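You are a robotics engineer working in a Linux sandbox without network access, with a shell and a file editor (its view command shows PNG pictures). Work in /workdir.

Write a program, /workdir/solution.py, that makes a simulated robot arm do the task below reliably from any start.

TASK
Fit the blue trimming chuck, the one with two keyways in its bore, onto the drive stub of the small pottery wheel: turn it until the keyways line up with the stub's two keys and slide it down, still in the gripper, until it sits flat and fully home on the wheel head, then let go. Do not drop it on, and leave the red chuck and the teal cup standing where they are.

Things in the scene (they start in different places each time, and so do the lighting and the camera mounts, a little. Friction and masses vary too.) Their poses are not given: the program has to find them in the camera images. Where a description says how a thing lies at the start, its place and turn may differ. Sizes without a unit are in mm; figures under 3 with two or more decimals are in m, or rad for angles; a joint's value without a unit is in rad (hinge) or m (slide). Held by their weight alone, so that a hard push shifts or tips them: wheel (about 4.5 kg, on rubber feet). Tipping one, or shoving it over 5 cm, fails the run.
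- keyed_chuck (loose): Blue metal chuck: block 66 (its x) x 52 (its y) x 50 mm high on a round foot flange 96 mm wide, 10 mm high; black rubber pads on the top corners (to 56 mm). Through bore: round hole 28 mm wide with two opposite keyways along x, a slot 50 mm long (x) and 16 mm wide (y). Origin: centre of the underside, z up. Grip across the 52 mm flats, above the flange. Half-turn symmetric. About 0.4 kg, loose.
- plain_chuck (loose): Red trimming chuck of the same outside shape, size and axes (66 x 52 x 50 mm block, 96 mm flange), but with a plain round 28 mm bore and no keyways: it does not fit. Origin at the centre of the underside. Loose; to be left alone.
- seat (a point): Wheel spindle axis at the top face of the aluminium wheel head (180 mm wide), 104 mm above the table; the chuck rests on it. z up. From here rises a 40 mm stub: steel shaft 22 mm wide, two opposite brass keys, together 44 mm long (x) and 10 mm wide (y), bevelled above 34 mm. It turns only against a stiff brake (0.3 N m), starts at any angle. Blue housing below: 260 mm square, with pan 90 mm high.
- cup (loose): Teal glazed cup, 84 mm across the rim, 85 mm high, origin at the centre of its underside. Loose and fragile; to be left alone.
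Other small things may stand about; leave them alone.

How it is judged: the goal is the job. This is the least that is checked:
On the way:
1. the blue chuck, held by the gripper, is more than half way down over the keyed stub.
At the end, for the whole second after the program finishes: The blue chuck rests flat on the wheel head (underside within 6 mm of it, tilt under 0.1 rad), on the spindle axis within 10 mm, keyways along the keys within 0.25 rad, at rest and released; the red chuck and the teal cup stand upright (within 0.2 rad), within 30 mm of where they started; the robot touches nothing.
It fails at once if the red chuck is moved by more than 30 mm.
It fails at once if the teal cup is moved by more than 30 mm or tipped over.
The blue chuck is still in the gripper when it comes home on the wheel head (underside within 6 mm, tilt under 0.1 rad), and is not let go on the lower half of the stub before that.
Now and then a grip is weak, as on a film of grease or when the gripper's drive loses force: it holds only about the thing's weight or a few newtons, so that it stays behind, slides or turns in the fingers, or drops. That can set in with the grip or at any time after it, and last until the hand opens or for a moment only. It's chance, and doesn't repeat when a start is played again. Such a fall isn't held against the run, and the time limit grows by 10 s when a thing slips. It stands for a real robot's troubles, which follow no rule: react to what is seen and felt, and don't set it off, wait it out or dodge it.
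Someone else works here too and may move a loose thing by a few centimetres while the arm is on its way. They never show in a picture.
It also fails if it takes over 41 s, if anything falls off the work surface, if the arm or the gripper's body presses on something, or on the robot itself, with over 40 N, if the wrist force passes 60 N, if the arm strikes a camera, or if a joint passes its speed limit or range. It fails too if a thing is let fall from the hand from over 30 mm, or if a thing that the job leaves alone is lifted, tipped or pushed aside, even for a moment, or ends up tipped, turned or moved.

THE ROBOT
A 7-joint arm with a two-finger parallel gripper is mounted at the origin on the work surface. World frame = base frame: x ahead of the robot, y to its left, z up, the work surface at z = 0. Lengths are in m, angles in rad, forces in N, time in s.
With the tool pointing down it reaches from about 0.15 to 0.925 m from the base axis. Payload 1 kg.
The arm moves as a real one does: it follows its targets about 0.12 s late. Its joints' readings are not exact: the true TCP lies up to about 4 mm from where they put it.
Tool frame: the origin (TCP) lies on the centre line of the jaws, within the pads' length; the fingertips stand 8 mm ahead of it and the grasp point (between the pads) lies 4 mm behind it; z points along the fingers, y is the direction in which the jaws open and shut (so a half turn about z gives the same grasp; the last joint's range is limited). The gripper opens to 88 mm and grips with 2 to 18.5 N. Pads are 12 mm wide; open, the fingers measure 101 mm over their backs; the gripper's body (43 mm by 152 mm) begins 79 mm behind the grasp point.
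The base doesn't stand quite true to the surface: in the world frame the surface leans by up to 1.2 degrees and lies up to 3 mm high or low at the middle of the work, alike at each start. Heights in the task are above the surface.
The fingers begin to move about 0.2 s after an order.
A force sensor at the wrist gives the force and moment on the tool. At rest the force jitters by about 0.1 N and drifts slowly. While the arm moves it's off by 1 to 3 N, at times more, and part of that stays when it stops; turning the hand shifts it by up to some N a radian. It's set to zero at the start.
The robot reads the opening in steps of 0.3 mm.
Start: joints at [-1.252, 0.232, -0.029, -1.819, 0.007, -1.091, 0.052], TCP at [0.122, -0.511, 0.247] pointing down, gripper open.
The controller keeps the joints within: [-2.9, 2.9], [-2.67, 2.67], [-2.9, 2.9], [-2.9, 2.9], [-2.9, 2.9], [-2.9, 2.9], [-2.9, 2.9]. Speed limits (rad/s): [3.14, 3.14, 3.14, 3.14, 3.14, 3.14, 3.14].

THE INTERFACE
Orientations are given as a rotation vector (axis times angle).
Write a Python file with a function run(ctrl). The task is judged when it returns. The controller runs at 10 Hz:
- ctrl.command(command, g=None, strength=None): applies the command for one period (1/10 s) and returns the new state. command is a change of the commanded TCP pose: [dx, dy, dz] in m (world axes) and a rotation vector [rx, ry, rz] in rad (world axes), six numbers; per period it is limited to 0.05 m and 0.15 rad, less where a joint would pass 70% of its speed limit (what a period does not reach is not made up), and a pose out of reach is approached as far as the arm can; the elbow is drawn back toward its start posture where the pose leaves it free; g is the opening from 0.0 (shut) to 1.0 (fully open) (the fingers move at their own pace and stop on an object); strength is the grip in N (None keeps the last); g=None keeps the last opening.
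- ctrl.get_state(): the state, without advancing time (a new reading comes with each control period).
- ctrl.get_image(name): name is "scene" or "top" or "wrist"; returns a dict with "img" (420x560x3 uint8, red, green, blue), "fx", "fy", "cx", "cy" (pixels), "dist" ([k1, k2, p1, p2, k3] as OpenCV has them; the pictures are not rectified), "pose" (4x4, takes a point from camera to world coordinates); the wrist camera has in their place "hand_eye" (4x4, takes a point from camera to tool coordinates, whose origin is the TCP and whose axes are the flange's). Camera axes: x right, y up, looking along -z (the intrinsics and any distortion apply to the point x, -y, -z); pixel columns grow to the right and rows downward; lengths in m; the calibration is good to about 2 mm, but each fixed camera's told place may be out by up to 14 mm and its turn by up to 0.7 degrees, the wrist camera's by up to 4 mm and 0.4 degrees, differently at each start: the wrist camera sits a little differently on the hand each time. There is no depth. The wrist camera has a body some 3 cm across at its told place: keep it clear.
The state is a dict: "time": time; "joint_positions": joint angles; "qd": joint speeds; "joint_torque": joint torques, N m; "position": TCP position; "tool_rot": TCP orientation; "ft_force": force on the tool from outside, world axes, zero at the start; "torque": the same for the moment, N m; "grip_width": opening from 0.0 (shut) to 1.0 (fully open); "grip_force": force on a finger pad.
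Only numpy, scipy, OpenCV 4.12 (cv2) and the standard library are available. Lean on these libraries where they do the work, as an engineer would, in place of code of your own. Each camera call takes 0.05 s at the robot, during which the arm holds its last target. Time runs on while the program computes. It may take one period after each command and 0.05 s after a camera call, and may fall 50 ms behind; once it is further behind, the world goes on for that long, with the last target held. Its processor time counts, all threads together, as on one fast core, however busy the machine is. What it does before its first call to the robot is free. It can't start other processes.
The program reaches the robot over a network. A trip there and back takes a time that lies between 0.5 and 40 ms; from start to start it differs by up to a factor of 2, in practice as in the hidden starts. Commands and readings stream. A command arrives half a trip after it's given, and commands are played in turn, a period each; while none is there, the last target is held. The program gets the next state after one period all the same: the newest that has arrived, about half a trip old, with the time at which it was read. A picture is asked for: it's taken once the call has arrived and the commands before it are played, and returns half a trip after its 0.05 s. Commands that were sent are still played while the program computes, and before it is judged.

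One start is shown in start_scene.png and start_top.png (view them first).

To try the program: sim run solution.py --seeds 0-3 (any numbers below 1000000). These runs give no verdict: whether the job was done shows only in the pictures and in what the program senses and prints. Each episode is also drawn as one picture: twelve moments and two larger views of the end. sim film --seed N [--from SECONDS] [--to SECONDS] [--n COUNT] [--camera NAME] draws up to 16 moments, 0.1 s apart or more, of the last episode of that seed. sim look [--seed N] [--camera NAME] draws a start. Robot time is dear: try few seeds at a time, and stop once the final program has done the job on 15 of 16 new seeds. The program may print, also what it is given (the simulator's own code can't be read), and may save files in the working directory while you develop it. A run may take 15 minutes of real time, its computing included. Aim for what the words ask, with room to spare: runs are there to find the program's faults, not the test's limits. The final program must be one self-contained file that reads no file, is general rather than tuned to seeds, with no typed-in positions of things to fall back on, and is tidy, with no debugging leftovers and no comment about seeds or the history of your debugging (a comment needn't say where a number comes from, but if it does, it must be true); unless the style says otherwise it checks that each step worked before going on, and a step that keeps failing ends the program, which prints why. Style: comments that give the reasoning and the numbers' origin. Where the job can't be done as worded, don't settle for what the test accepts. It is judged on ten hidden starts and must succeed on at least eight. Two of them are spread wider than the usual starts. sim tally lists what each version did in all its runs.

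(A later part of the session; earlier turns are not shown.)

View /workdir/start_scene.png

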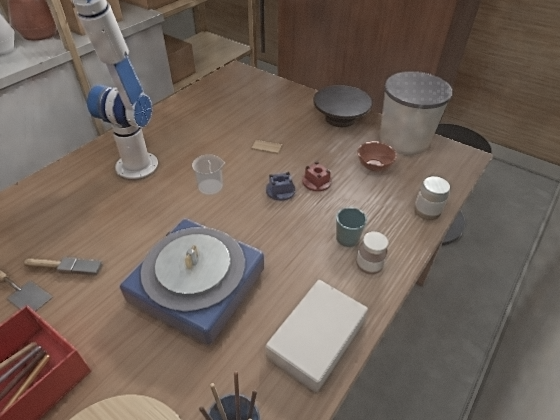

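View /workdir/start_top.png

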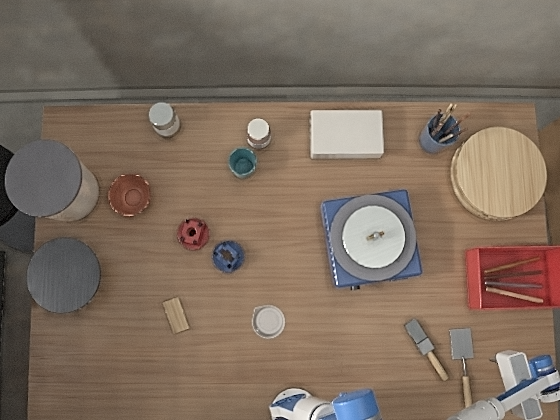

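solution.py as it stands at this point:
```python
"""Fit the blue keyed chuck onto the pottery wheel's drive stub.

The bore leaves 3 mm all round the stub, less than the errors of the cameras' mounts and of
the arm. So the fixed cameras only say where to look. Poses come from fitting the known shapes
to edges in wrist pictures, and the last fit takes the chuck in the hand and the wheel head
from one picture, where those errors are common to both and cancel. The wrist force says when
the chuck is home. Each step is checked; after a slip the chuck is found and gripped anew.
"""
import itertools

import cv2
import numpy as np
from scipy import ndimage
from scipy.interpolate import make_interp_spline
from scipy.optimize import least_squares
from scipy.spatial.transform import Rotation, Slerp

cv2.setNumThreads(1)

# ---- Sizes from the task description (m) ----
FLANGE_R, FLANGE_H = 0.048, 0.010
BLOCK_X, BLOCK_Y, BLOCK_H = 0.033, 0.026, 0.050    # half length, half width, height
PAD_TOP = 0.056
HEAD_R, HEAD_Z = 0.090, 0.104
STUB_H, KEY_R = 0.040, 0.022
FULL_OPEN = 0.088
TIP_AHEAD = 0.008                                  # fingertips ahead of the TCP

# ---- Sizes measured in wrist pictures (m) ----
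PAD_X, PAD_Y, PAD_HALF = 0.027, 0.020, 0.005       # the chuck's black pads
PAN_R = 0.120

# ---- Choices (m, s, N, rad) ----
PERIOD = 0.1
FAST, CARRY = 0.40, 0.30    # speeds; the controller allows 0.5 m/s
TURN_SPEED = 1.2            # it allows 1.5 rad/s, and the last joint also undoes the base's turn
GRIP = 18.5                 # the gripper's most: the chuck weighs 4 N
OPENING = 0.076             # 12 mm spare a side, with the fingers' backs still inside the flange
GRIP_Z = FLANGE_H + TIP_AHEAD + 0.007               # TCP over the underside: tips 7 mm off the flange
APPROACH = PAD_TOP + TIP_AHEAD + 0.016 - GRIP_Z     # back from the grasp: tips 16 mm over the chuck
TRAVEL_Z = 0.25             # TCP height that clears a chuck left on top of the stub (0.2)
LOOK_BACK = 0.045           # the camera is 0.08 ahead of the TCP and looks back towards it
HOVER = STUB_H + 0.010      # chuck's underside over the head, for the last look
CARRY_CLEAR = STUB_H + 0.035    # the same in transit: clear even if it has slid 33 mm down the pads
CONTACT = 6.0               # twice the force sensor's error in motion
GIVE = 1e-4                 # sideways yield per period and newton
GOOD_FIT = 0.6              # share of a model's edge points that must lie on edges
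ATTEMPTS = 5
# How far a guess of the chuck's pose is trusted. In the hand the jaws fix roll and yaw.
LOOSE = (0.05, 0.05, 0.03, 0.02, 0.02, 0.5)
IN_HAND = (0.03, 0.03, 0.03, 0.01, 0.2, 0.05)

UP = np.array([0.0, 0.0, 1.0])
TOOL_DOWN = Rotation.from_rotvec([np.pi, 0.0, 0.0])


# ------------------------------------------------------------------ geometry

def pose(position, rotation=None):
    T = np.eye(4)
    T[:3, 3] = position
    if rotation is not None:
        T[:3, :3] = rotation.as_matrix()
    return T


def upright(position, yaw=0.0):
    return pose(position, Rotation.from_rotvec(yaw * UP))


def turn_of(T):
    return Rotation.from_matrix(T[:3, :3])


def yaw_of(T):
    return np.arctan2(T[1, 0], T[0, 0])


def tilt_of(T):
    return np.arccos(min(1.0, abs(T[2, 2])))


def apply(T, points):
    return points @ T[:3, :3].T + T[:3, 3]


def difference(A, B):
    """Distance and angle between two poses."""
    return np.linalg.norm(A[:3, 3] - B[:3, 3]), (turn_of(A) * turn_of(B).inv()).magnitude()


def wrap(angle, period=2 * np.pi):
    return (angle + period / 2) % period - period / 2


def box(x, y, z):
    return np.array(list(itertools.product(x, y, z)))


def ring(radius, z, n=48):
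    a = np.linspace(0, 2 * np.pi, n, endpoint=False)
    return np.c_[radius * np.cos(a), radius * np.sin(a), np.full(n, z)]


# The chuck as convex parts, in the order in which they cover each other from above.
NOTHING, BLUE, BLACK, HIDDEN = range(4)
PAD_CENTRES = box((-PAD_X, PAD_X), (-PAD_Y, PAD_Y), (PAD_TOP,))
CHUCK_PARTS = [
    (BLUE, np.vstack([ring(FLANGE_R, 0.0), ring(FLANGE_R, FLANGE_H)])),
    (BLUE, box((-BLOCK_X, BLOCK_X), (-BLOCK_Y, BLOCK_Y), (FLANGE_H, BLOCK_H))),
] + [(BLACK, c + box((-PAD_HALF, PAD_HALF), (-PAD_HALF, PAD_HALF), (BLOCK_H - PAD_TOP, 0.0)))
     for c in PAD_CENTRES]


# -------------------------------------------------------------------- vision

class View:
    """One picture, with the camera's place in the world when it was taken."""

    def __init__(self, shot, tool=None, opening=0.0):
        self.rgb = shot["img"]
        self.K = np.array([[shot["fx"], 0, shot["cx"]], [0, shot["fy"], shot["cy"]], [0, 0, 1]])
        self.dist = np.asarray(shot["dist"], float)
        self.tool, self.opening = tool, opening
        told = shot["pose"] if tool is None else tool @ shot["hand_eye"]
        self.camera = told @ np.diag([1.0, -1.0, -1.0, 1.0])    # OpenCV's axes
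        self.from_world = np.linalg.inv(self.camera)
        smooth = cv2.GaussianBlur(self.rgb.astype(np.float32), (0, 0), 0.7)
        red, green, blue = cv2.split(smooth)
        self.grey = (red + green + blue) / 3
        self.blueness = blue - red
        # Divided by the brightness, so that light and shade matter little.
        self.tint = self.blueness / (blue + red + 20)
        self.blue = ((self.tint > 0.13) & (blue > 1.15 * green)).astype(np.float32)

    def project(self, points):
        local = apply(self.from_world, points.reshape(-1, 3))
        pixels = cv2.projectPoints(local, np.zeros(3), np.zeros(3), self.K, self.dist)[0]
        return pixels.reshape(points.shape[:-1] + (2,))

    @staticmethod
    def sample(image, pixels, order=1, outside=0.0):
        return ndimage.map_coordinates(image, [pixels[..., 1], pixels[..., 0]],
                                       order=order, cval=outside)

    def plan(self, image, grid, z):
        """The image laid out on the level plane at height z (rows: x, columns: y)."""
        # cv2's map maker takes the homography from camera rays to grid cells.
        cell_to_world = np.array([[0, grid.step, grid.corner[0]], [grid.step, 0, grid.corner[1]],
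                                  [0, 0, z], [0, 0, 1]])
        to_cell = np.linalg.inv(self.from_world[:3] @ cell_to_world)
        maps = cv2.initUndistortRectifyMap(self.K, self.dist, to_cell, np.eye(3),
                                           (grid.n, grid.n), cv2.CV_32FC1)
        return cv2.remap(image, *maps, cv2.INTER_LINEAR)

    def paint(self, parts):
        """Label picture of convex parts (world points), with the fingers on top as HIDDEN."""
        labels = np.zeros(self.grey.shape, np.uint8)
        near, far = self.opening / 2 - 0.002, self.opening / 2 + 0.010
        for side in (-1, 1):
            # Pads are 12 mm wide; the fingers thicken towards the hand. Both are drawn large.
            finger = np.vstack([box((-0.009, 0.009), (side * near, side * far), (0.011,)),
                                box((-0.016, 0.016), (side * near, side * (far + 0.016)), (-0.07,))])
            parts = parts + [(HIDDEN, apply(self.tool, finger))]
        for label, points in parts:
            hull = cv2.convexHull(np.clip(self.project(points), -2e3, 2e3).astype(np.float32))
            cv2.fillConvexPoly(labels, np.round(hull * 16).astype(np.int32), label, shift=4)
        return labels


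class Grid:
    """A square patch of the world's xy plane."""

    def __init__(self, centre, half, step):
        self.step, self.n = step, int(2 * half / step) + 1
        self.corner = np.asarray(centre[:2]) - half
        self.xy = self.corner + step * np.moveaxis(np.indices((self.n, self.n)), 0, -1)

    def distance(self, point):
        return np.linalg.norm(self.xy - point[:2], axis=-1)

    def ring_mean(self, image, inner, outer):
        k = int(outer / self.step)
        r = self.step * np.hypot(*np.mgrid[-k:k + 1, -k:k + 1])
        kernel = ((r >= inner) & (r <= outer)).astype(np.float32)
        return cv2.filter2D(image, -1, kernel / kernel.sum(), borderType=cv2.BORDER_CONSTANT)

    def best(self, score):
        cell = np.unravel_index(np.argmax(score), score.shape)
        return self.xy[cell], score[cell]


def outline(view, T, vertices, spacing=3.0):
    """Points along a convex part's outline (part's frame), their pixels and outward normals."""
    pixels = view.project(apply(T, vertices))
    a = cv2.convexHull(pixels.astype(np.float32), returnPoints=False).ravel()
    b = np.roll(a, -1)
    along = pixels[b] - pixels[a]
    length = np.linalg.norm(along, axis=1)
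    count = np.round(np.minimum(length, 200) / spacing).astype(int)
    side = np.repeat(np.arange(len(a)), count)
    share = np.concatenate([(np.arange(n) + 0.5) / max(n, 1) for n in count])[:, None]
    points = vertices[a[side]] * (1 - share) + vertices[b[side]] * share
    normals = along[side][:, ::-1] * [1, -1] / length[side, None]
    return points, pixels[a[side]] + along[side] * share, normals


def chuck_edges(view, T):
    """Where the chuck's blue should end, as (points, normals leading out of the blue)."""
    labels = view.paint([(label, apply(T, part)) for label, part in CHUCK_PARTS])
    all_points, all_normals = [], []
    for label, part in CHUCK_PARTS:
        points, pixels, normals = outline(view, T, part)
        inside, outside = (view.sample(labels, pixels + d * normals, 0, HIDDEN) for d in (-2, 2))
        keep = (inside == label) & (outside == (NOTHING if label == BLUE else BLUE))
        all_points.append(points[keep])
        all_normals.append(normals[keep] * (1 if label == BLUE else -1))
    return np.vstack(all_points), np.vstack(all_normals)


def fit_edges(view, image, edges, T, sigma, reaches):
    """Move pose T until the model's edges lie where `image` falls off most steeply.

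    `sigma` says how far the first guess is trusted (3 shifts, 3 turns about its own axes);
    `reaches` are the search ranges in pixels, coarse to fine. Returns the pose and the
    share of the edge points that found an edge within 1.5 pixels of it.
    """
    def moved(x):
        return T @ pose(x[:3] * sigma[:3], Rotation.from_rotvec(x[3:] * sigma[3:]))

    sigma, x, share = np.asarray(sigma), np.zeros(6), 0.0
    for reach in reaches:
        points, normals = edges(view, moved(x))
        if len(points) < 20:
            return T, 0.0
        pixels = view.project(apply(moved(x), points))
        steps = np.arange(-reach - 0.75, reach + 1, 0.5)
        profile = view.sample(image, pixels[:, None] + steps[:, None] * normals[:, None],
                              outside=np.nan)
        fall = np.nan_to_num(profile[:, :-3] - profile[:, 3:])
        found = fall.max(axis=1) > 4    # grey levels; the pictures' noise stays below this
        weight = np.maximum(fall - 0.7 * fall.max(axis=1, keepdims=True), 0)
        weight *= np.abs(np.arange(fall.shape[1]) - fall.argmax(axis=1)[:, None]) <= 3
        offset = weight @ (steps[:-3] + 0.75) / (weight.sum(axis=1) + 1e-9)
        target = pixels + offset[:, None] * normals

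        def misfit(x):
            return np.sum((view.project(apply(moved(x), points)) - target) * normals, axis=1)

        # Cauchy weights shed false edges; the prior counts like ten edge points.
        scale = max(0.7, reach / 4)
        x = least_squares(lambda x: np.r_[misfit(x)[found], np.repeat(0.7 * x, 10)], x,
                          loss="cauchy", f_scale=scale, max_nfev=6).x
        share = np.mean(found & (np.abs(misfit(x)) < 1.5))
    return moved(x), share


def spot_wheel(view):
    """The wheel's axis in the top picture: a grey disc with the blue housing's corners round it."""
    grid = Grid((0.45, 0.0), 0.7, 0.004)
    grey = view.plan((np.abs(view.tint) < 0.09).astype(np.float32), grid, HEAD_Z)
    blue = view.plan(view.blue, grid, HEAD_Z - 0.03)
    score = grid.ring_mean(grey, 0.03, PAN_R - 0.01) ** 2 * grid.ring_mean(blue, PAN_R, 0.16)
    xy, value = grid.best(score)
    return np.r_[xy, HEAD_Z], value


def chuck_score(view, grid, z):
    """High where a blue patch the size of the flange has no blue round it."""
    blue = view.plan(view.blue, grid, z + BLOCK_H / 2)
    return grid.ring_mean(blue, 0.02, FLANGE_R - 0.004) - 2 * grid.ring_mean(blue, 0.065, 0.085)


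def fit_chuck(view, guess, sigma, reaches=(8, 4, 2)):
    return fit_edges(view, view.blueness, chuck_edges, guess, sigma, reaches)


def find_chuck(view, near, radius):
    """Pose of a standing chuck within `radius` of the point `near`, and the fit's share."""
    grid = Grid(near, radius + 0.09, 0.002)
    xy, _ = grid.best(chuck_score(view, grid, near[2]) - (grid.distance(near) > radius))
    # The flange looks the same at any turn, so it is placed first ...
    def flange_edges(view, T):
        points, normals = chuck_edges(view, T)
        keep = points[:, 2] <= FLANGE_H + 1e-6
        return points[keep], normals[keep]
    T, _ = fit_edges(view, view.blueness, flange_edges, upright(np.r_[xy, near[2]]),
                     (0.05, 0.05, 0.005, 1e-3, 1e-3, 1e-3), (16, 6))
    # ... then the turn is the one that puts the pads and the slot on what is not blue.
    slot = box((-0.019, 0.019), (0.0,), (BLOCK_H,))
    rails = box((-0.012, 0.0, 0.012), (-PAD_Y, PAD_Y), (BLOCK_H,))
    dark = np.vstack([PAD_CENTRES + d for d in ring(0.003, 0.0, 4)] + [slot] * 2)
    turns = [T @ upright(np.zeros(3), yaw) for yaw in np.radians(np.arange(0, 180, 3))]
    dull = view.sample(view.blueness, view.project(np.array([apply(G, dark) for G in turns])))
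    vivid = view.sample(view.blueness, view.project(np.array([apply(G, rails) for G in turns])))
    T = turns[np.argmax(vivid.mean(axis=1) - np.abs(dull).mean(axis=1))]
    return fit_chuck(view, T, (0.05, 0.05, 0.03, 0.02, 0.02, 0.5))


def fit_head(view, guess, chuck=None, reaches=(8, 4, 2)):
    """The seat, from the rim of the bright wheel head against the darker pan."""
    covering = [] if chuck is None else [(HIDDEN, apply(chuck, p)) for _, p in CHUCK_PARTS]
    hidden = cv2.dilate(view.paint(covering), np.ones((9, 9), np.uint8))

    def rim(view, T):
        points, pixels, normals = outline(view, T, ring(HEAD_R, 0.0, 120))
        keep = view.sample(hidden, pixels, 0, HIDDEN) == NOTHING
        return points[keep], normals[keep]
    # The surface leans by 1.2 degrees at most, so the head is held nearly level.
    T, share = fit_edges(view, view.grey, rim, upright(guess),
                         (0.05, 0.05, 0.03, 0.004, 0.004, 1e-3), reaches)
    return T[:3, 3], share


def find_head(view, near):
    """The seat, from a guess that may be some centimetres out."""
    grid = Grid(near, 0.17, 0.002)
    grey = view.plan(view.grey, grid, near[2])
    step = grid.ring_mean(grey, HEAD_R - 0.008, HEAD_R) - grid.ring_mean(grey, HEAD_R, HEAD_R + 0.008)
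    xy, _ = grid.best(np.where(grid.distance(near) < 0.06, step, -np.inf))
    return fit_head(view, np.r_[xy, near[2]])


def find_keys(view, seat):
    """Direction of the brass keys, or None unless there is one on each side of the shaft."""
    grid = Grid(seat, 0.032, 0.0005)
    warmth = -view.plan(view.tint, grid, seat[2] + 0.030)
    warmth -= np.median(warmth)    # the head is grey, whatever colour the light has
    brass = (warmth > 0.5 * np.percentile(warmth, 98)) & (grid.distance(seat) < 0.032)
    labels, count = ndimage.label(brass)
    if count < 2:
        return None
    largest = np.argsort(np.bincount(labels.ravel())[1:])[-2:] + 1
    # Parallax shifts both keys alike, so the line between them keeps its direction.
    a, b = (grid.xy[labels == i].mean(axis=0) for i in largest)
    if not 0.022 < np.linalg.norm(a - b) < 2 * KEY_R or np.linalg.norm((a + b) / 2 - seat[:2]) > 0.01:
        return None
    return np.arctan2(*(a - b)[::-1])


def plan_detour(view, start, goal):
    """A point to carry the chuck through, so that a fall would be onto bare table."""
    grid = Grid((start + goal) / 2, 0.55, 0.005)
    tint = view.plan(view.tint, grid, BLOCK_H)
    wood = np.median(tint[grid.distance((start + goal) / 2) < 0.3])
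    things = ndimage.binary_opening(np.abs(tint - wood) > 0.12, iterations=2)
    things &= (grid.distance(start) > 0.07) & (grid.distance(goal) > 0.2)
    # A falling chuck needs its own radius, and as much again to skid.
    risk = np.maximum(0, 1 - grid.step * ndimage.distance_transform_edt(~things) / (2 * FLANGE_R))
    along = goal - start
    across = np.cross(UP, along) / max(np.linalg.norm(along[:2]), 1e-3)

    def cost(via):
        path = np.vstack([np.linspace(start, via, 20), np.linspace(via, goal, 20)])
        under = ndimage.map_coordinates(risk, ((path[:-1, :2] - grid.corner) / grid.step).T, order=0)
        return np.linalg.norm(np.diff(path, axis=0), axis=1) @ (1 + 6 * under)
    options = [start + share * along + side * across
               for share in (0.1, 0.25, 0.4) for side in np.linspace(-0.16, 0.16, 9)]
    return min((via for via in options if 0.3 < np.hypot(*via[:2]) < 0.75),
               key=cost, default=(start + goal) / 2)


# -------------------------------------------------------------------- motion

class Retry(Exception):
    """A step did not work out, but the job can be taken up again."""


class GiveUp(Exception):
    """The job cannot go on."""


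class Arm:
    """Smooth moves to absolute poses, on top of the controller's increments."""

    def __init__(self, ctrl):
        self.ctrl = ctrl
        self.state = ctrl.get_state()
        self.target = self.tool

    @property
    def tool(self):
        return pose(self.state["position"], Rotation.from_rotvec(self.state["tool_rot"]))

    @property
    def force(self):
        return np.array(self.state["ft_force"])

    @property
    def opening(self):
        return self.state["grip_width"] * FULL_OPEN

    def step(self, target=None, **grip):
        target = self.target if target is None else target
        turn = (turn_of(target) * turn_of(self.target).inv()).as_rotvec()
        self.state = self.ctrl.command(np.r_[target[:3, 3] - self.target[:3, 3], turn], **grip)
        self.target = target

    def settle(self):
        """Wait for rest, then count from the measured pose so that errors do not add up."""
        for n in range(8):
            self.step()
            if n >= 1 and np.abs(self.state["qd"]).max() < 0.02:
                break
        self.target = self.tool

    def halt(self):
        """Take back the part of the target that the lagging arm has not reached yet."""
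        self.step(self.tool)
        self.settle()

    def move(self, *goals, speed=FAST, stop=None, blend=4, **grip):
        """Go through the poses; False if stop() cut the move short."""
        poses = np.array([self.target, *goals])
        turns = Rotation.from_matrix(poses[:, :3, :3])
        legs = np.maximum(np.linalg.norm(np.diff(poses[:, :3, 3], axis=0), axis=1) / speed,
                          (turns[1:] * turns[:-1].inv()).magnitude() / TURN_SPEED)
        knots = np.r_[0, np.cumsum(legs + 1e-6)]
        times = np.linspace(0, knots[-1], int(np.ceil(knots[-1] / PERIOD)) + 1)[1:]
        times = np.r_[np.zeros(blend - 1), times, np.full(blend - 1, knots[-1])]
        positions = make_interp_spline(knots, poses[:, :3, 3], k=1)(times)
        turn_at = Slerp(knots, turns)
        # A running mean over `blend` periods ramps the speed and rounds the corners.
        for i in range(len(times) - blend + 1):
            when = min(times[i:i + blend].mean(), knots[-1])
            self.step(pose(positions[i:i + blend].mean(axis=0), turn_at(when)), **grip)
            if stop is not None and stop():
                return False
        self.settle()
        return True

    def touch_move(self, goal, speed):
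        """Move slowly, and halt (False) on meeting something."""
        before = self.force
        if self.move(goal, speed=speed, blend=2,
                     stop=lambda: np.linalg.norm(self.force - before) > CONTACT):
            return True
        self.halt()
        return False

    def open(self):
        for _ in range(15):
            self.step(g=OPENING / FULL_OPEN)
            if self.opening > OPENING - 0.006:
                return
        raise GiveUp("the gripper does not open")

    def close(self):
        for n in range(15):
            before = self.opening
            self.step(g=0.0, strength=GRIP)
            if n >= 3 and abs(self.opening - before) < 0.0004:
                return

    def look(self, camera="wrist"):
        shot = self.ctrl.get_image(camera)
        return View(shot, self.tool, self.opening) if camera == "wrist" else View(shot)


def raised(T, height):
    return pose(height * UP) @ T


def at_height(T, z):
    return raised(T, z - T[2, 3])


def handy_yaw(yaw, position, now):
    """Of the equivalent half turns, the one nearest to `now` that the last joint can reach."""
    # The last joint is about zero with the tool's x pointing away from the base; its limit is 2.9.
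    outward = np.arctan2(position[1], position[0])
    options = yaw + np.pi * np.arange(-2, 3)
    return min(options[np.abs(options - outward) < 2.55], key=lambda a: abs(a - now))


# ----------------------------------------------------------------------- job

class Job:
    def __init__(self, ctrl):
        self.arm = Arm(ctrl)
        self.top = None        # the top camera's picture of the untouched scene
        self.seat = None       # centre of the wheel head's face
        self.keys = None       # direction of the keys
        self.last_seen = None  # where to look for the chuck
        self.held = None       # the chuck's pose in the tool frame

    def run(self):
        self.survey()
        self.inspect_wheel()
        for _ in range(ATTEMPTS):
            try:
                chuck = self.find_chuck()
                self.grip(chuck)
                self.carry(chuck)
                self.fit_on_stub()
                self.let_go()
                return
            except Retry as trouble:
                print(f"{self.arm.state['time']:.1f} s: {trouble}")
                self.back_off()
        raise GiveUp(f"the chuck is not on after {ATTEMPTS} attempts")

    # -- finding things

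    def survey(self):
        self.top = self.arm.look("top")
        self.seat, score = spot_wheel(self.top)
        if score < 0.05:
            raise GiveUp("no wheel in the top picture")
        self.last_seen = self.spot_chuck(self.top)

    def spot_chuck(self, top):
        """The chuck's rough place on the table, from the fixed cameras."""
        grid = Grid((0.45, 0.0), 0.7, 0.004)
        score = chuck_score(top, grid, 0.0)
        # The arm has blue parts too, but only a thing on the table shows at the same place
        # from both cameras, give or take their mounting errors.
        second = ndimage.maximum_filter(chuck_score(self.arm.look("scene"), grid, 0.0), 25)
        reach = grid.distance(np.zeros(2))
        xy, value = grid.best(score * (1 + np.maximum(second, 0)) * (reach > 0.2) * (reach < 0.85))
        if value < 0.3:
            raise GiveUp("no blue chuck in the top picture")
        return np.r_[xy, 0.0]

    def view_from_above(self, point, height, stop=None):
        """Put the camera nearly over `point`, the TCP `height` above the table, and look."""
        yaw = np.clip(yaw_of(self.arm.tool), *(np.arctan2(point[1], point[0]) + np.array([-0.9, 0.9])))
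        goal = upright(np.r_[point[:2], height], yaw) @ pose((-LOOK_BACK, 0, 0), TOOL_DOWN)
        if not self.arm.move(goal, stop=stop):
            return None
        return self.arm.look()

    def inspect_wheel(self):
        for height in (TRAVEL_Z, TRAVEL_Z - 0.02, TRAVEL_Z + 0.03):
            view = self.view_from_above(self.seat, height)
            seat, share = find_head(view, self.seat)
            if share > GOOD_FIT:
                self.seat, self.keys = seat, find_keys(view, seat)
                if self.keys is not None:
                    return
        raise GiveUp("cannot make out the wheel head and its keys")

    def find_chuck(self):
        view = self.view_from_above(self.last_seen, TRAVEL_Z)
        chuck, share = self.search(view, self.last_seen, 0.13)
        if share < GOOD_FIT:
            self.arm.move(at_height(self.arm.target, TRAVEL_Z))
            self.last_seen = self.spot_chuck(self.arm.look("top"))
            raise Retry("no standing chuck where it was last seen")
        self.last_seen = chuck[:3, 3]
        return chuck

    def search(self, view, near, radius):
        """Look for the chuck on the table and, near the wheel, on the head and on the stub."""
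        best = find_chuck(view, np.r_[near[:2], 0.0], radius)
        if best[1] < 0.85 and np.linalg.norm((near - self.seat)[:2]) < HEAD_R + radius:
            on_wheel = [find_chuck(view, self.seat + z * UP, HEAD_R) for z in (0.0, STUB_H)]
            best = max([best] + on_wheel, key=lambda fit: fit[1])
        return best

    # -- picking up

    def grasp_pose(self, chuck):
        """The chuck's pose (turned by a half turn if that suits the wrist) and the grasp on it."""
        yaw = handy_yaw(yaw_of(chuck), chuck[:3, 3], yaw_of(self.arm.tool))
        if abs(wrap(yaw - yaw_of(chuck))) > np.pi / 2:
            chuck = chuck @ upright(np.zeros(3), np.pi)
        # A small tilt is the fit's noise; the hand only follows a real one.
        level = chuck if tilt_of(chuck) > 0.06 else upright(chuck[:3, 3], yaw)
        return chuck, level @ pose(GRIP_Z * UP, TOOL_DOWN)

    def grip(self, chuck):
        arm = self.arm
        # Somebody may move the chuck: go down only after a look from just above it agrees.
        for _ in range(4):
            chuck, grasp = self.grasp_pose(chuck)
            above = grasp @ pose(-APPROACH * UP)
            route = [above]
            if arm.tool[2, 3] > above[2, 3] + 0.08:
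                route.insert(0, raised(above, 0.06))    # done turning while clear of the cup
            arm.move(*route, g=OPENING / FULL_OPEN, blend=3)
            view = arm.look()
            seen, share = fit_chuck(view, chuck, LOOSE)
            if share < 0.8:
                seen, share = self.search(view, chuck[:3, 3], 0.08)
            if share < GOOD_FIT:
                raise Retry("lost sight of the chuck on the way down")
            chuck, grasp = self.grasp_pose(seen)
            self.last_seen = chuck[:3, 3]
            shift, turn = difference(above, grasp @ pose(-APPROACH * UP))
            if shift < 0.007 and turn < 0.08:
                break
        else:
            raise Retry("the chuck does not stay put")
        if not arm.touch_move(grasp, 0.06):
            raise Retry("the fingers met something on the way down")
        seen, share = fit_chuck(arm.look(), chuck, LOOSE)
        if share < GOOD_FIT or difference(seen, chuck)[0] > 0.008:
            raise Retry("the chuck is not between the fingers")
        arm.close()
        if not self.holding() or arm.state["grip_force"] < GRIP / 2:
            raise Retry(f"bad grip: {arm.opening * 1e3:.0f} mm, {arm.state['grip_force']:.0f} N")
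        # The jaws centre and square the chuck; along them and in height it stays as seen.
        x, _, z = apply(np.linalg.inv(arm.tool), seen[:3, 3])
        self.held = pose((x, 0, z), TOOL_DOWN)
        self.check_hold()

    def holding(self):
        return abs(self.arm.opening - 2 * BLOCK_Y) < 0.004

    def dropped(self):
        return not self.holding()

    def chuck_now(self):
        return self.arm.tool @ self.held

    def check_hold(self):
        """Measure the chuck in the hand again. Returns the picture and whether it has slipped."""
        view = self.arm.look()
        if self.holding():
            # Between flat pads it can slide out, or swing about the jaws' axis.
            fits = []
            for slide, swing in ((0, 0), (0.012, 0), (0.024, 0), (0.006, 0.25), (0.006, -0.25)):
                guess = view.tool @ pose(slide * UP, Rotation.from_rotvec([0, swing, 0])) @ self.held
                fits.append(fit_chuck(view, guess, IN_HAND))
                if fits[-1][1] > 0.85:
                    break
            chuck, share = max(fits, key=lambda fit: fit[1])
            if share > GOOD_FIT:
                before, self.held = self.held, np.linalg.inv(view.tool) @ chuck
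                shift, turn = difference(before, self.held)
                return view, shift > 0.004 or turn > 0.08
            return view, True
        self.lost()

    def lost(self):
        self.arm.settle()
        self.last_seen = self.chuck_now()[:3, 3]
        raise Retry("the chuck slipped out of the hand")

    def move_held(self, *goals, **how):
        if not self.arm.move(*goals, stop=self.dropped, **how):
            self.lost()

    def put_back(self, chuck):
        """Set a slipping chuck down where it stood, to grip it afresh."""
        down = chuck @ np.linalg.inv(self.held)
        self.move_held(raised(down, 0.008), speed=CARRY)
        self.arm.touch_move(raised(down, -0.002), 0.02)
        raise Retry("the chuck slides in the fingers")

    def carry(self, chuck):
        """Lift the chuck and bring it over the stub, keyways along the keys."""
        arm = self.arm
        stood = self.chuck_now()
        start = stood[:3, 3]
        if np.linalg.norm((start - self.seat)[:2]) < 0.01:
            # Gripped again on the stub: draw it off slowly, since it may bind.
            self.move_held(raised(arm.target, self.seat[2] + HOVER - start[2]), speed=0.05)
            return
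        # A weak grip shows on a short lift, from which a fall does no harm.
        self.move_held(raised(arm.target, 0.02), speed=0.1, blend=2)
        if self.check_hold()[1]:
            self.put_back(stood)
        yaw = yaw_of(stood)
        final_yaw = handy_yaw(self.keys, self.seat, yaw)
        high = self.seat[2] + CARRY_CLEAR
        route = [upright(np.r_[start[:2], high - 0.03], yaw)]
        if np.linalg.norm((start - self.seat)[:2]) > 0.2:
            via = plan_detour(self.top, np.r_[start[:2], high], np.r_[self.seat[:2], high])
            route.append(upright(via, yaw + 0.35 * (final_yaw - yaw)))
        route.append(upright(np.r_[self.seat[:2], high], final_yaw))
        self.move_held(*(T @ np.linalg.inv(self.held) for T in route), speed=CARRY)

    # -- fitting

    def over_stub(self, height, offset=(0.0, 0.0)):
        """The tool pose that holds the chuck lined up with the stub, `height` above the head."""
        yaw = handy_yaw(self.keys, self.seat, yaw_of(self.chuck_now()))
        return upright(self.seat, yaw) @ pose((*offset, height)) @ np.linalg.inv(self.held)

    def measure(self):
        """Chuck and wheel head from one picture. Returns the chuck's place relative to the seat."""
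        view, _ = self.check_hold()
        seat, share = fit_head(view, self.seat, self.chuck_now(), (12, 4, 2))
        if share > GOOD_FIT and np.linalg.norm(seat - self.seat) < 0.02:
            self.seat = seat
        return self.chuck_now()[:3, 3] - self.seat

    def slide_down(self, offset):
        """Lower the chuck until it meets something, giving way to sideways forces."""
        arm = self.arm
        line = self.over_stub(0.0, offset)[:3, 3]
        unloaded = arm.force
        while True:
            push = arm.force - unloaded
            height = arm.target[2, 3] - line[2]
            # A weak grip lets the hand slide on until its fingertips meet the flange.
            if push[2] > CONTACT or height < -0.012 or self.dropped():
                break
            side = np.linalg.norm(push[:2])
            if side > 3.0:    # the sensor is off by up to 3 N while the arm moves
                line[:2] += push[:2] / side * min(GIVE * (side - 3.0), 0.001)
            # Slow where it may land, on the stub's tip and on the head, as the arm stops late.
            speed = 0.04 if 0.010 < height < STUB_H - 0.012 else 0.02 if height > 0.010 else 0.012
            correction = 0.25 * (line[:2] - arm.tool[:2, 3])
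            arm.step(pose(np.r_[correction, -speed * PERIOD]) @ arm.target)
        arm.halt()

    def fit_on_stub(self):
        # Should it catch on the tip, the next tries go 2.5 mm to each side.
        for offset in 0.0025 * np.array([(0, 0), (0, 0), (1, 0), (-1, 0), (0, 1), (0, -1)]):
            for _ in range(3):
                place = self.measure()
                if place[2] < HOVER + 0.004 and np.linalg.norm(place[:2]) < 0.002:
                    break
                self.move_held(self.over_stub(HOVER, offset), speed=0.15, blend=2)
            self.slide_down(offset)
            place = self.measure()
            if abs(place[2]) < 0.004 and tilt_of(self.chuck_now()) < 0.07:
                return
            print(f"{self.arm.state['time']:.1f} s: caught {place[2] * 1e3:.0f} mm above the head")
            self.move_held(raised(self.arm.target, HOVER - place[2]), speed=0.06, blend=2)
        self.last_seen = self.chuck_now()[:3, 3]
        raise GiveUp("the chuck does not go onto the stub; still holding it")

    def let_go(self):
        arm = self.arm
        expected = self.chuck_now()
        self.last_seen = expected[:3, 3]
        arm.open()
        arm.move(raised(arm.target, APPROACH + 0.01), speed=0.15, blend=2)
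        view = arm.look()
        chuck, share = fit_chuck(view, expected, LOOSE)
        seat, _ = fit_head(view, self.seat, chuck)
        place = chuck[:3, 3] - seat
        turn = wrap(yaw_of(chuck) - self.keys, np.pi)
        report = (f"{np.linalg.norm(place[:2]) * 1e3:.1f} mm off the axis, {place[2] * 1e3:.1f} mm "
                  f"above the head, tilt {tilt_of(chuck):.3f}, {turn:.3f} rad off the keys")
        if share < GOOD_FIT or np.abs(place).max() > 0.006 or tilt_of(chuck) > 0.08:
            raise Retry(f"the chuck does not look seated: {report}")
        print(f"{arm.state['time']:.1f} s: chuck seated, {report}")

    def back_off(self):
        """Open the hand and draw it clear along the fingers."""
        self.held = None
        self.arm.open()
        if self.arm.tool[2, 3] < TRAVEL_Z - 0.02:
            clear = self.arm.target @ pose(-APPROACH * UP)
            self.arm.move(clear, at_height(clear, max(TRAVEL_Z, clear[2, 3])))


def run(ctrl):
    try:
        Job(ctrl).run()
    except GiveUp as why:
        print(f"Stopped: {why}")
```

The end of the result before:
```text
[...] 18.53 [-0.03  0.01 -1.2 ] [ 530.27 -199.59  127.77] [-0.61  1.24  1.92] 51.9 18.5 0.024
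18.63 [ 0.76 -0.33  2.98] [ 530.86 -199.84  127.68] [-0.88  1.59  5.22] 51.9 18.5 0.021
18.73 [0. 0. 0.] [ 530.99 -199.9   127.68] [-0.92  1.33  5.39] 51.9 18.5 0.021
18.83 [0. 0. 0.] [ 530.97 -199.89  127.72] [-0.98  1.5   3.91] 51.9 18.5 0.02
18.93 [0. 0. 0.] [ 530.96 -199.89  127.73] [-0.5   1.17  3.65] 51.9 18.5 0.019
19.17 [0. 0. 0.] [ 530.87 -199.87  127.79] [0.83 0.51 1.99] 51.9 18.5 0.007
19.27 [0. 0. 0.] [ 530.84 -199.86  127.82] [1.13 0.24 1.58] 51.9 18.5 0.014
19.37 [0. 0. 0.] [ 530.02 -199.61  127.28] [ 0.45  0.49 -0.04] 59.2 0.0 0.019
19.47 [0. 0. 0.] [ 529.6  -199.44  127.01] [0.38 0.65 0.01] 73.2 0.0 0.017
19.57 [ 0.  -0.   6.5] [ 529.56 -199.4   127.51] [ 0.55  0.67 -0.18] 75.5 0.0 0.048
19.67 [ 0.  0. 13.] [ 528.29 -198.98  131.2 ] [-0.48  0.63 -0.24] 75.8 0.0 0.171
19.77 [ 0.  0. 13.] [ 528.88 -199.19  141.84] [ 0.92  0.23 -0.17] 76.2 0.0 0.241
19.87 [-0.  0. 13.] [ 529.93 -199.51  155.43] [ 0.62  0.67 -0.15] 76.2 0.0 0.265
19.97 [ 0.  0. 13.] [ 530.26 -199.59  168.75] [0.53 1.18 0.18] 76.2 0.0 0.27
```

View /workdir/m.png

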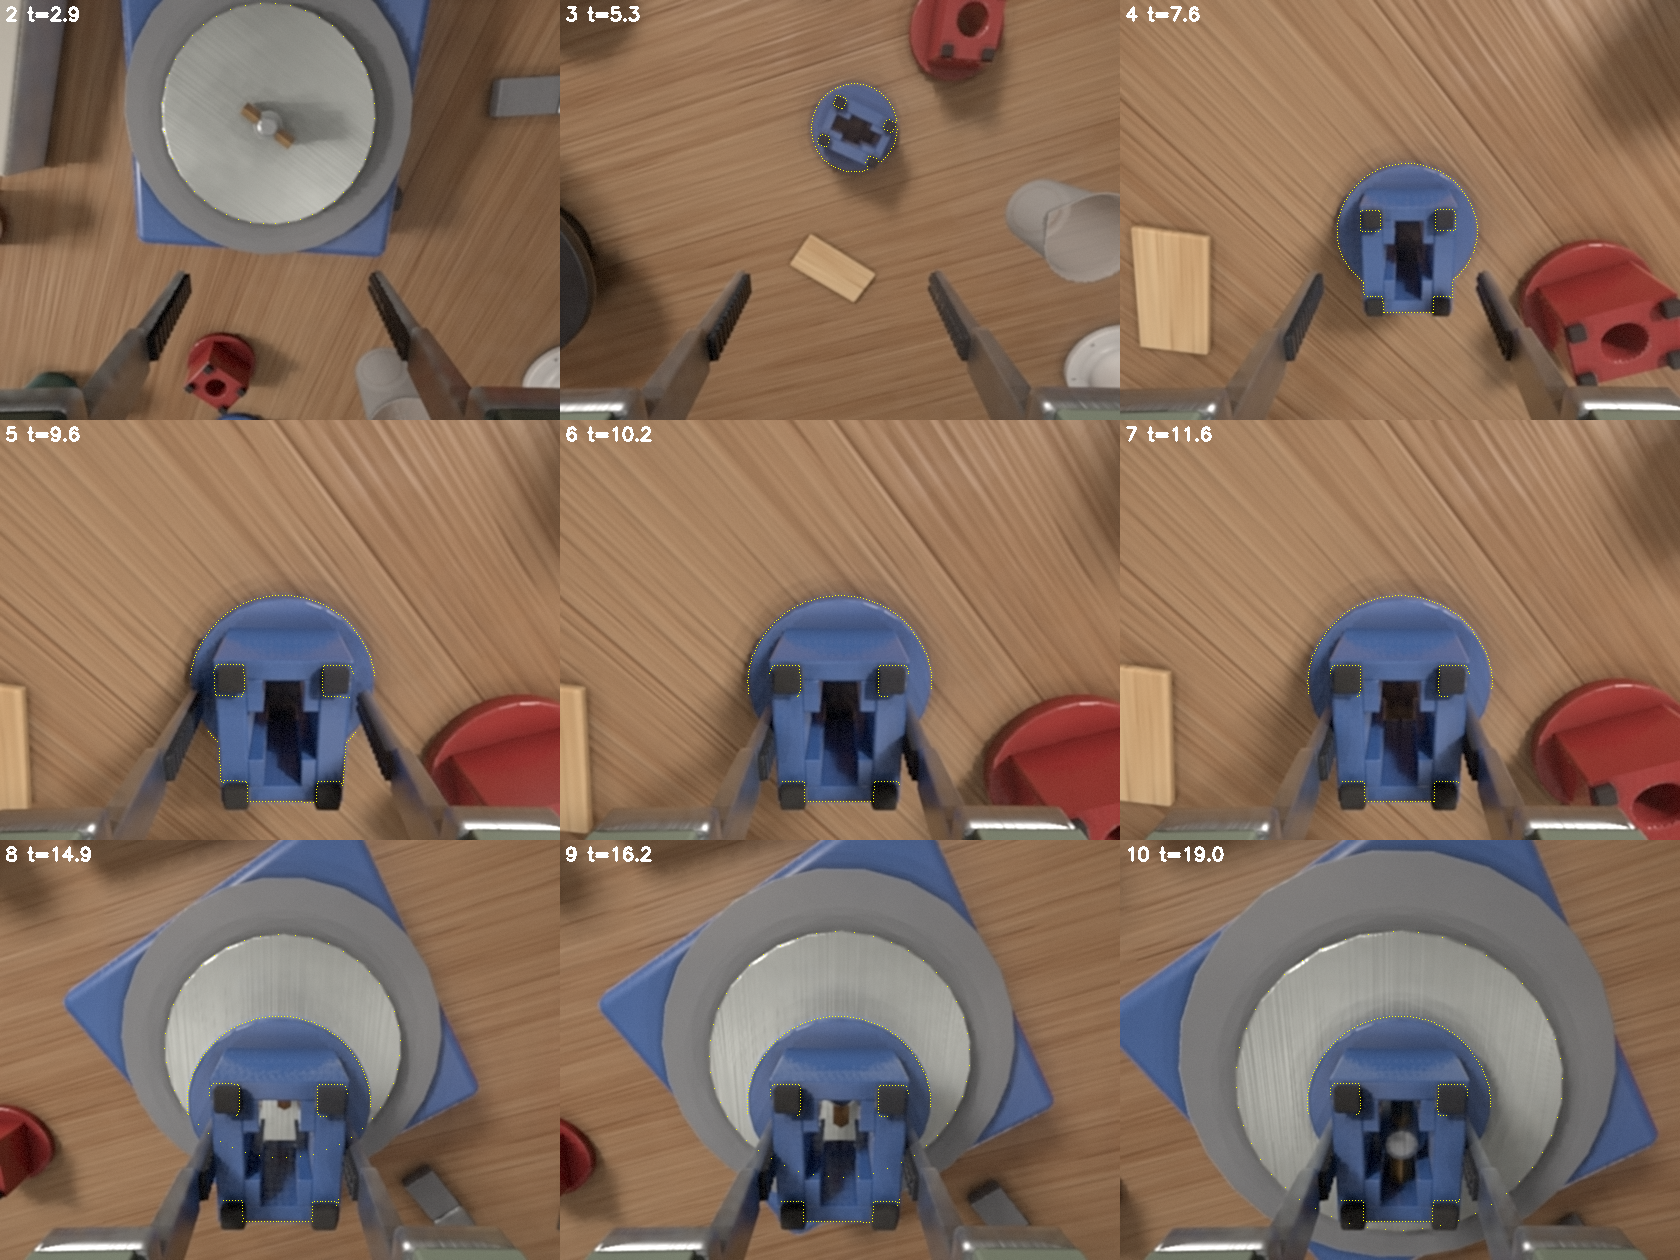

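```bash
cd /workdir; cat > cal.py <<'E'
import solution as S
from solution import *
import pickle,sys
log,ims,fits=pickle.load(open(sys.argv[1],'rb'))
def V(x):
    s=x[3]
    return View(x[2],pose(s['position'],Rotation.from_rotvec(s['tool_rot'])),s['grip_width']*.088)
F=[(V(ims[j]),T) for n,j,(T,sh) in fits if n=='fit_chuck']
for px,py,h in itertools.product((.0265,.027,.028),(.0195,.02,.021),(.005,.0055,.006)):
    S.CHUCK_PARTS[2:]=[(BLACK,c+box((-h,h),(-h,h),(-.006,0))) for c in box((-px,px),(-py,py),(.056,))]
    r=[fit_chuck(v,T,LOOSE,(3,2)) for v,T in F]
    print(px,py,h,np.mean([x[1] for x in r]).round(3),np.round([x[1] for x in r],2),np.round([x[0][2,3]*1e3 for x in r[:4]],1))
E
python3 cal.py d/r17992159329.pk
```

```text
0.0265 0.0195 0.005 0.902 [0.96 0.94 0.84 0.88 0.88 0.89 0.89 0.89 0.93] [1.6 1.7 2.6 2.5]
0.0265 0.0195 0.0055 0.855 [0.95 0.88 0.79 0.84 0.83 0.83 0.82 0.83 0.91] [1.5 1.9 2.7 2.5]
0.0265 0.0195 0.006 0.823 [0.94 0.84 0.77 0.81 0.82 0.79 0.82 0.81 0.82] [1.6 1.8 2.6 2.5]
0.0265 0.02 0.005 0.861 [0.94 0.89 0.81 0.81 0.84 0.82 0.82 0.85 0.96] [1.6 1.7 2.7 2.5]
0.0265 0.02 0.0055 0.854 [0.94 0.87 0.79 0.84 0.84 0.84 0.82 0.85 0.89] [1.3 1.7 2.6 2.4]
0.0265 0.02 0.006 0.826 [0.91 0.81 0.8  0.82 0.83 0.82 0.81 0.82 0.81] [1.3 1.7 2.6 2.4]
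0.0265 0.021 0.005 0.832 [0.88 0.87 0.78 0.84 0.83 0.85 0.78 0.84 0.83] [1.8 2.1 2.7 2.6]
0.0265 0.021 0.0055 0.802 [0.88 0.81 0.75 0.81 0.8  0.77 0.77 0.77 0.85] [1.6 1.7 2.6 2.4]
0.0265 0.021 0.006 0.789 [0.9  0.78 0.75 0.81 0.77 0.78 0.75 0.76 0.8 ] [1.3 1.7 2.5 2.3]
0.027 0.0195 0.005 0.95 [0.95 0.96 0.92 0.96 0.95 0.95 0.94 0.94 0.98] [1.4 1.8 2.6 2.4]
0.027 0.0195 0.0055 0.898 [0.95 0.94 0.85 0.91 0.89 0.87 0.88 0.87 0.92] [1.5 1.8 2.6 2.5]
0.027 0.0195 0.006 0.842 [0.95 0.88 0.82 0.84 0.85 0.81 0.78 0.79 0.86] [1.7 1.7 2.8 2.4]
0.027 0.02 0.005 0.908 [0.96 0.96 0.9  0.88 0.87 0.9  0.85 0.88 0.98] [1.3 1.8 2.6 2.4]
0.027 0.02 0.0055 0.889 [0.94 0.92 0.85 0.89 0.88 0.89 0.87 0.86 0.91] [1.4 1.6 2.5 2.3]
0.027 0.02 0.006 0.844 [0.93 0.86 0.81 0.82 0.83 0.82 0.86 0.82 0.84] [1.4 1.6 2.6 2.4]
0.027 0.021 0.005 0.839 [0.89 0.9  0.78 0.84 0.84 0.83 0.8  0.84 0.83] [1.5 2.  2.7 2.5]
0.027 0.021 0.0055 0.833 [0.89 0.87 0.78 0.82 0.81 0.82 0.81 0.82 0.87] [1.4 1.7 2.6 2.4]
0.027 0.021 0.006 0.806 [0.89 0.83 0.76 0.8  0.81 0.78 0.78 0.78 0.82] [1.3 1.5 2.5 2.3]
0.028 0.0195 0.005 0.967 [0.98 0.97 0.94 0.95 0.95 0.98 0.95 0.97 1.  ] [1.1 1.3 2.4 2. ]
0.028 0.0195 0.0055 0.922 [0.96 0.92 0.83 0.92 0.92 0.94 0.92 0.94 0.94] [0.9 1.4 2.7 2.2]
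0.028 0.0195 0.006 0.856 [0.94 0.88 0.74 0.88 0.87 0.81 0.81 0.85 0.9 ] [1.2 1.5 2.8 2.4]
0.028 0.02 0.005 0.919 [0.96 0.95 0.9  0.9  0.89 0.91 0.88 0.9  0.98] [0.8 1.2 2.3 2. ]
0.028 0.02 0.0055 0.923 [0.96 0.91 0.84 0.93 0.93 0.94 0.93 0.93 0.92] [0.7 1.3 2.6 2.1]
0.028 0.02 0.006 0.879 [0.94 0.85 0.79 0.91 0.91 0.89 0.86 0.89 0.87] [1.1 1.5 2.9 2.3]
0.028 0.021 0.005 0.874 [0.93 0.88 0.82 0.89 0.88 0.88 0.82 0.89 0.89] [1.1 1.5 2.4 2.2]
0.028 0.021 0.0055 0.846 [0.89 0.83 0.79 0.86 0.86 0.85 0.85 0.85 0.83] [1.  1.3 2.7 2.2]
0.028 0.021 0.006 0.845 [0.93 0.84 0.81 0.83 0.85 0.85 0.83 0.83 0.83] [1.  1.4 2.4 2.2]
```

```bash
cd /workdir; python3 - <<'E'
s=open('solution.py').read()
s=s.replace("0.027, 0.020, 0.005       #","0.0275, 0.0193, 0.005     #")
s=s.replace('''            self.step()
            if n >= 1 and np.abs(self.state["qd"]).max() < 0.02:
                break''','''            before = self.tool
            self.step()
            shift, turn = difference(before, self.tool)
            if n >= 1 and shift < 0.0006 and turn < 0.003:
                break''')
s=s.replace("LOOK_BACK = 0.045 ","LOOK_BACK = 0.030 ")
s=s.replace("speed = 0.04 if 0.010 < height < STUB_H - 0.012 else 0.02 if height > 0.010 else 0.012","speed = np.interp(height, (0.005, 0.012, STUB_H - 0.014, STUB_H - 0.008),\n                              (0.015, 0.045, 0.045, 0.025))")
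open('solution.py','w').write(s)
E
sed -i 's/^VERB=True/VERB=False/' rec.py; cat solution.py rec.py > dev.py; sim run dev.py --seeds 2-7
```

```text
seed 2: ran (19.61 s, 0.65 s of it while the program computed)
  peaks (forces smoothed over 0.04 s; joint_speed as a share of its limit): {'wrist_N': 7.93, 'joint_speed': 0.37}; upsets: ['keyed_chuck was moved 19 mm at 5.4 s']
  printed:
    18.2 s: chuck seated, 0.4 mm off the axis, -1.0 mm above the head, tilt 0.021, -0.005 rad off the keys
    d/r17992160312.pk
seed 3: ran (17.81 s, 0.51 s of it while the program computed)
  peaks (forces smoothed over 0.04 s; joint_speed as a share of its limit): {'wrist_N': 12.47, 'joint_speed': 0.26}; upsets: ['keyed_chuck was moved 25 mm at 3.2 s']
  printed:
    16.4 s: chuck seated, 2.3 mm off the axis, -1.2 mm above the head, tilt 0.016, -0.002 rad off the keys
    d/r17992160245.pk
seed 4: ran (16.52 s, 0.42 s of it while the program computed)
  peaks (forces smoothed over 0.04 s; joint_speed as a share of its limit): {'wrist_N': 5.14, 'joint_speed': 0.45}
  printed:
    15.1 s: chuck seated, 1.1 mm off the axis, -1.2 mm above the head, tilt 0.020, 0.002 rad off the keys
    d/r17992160233.pk
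seed 5: ran (18.22 s, 0.5 s of it while the program computed)
  peaks (forces smoothed over 0.04 s; joint_speed as a share of its limit): {'wrist_N': 8.71, 'joint_speed': 0.33}
  printed:
    16.8 s: chuck seated, 1.7 mm off the axis, -1.5 mm above the head, tilt 0.014, 0.003 rad off the keys
    d/r17992160254.pk
seed 6: ran (14.35 s, 0.98 s of it while the program computed)
  peaks (forces smoothed over 0.04 s; joint_speed as a share of its limit): {'wrist_N': 0.57, 'joint_speed': 0.27}
  printed:
    4.2 s: no standing chuck where it was last seen
    6.2 s: no standing chuck where it was last seen
    8.7 s: no standing chuck where it was last seen
    11.0 s: no standing chuck where it was last seen
    12.8 s: no standing chuck where it was last seen
    Stopped: the chuck is not on after 5 attempts
    d/r17992160506.pk
seed 7: ran (16.91 s, 0.2 s of it while the program computed)
  peaks (forces smoothed over 0.04 s; joint_speed as a share of its limit): {'wrist_N': 8.14, 'joint_speed': 0.23}
  printed:
    15.5 s: chuck seated, 1.3 mm off the axis, -2.0 mm above the head, tilt 0.013, -0.009 rad off the keys
    d/r17992160577.pk
seed 2 drawn, picture: /workdir/pics/film_9_2.png
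seed 3 drawn, picture: /workdir/pics/film_9_3.png
seed 4 drawn, picture: /workdir/pics/film_9_4.png
seed 5 drawn, picture: /workdir/pics/film_9_5.png
seed 6 drawn, picture: /workdir/pics/film_9_6.png
seed 7 drawn, picture: /workdir/pics/film_9_7.png
6 run
```

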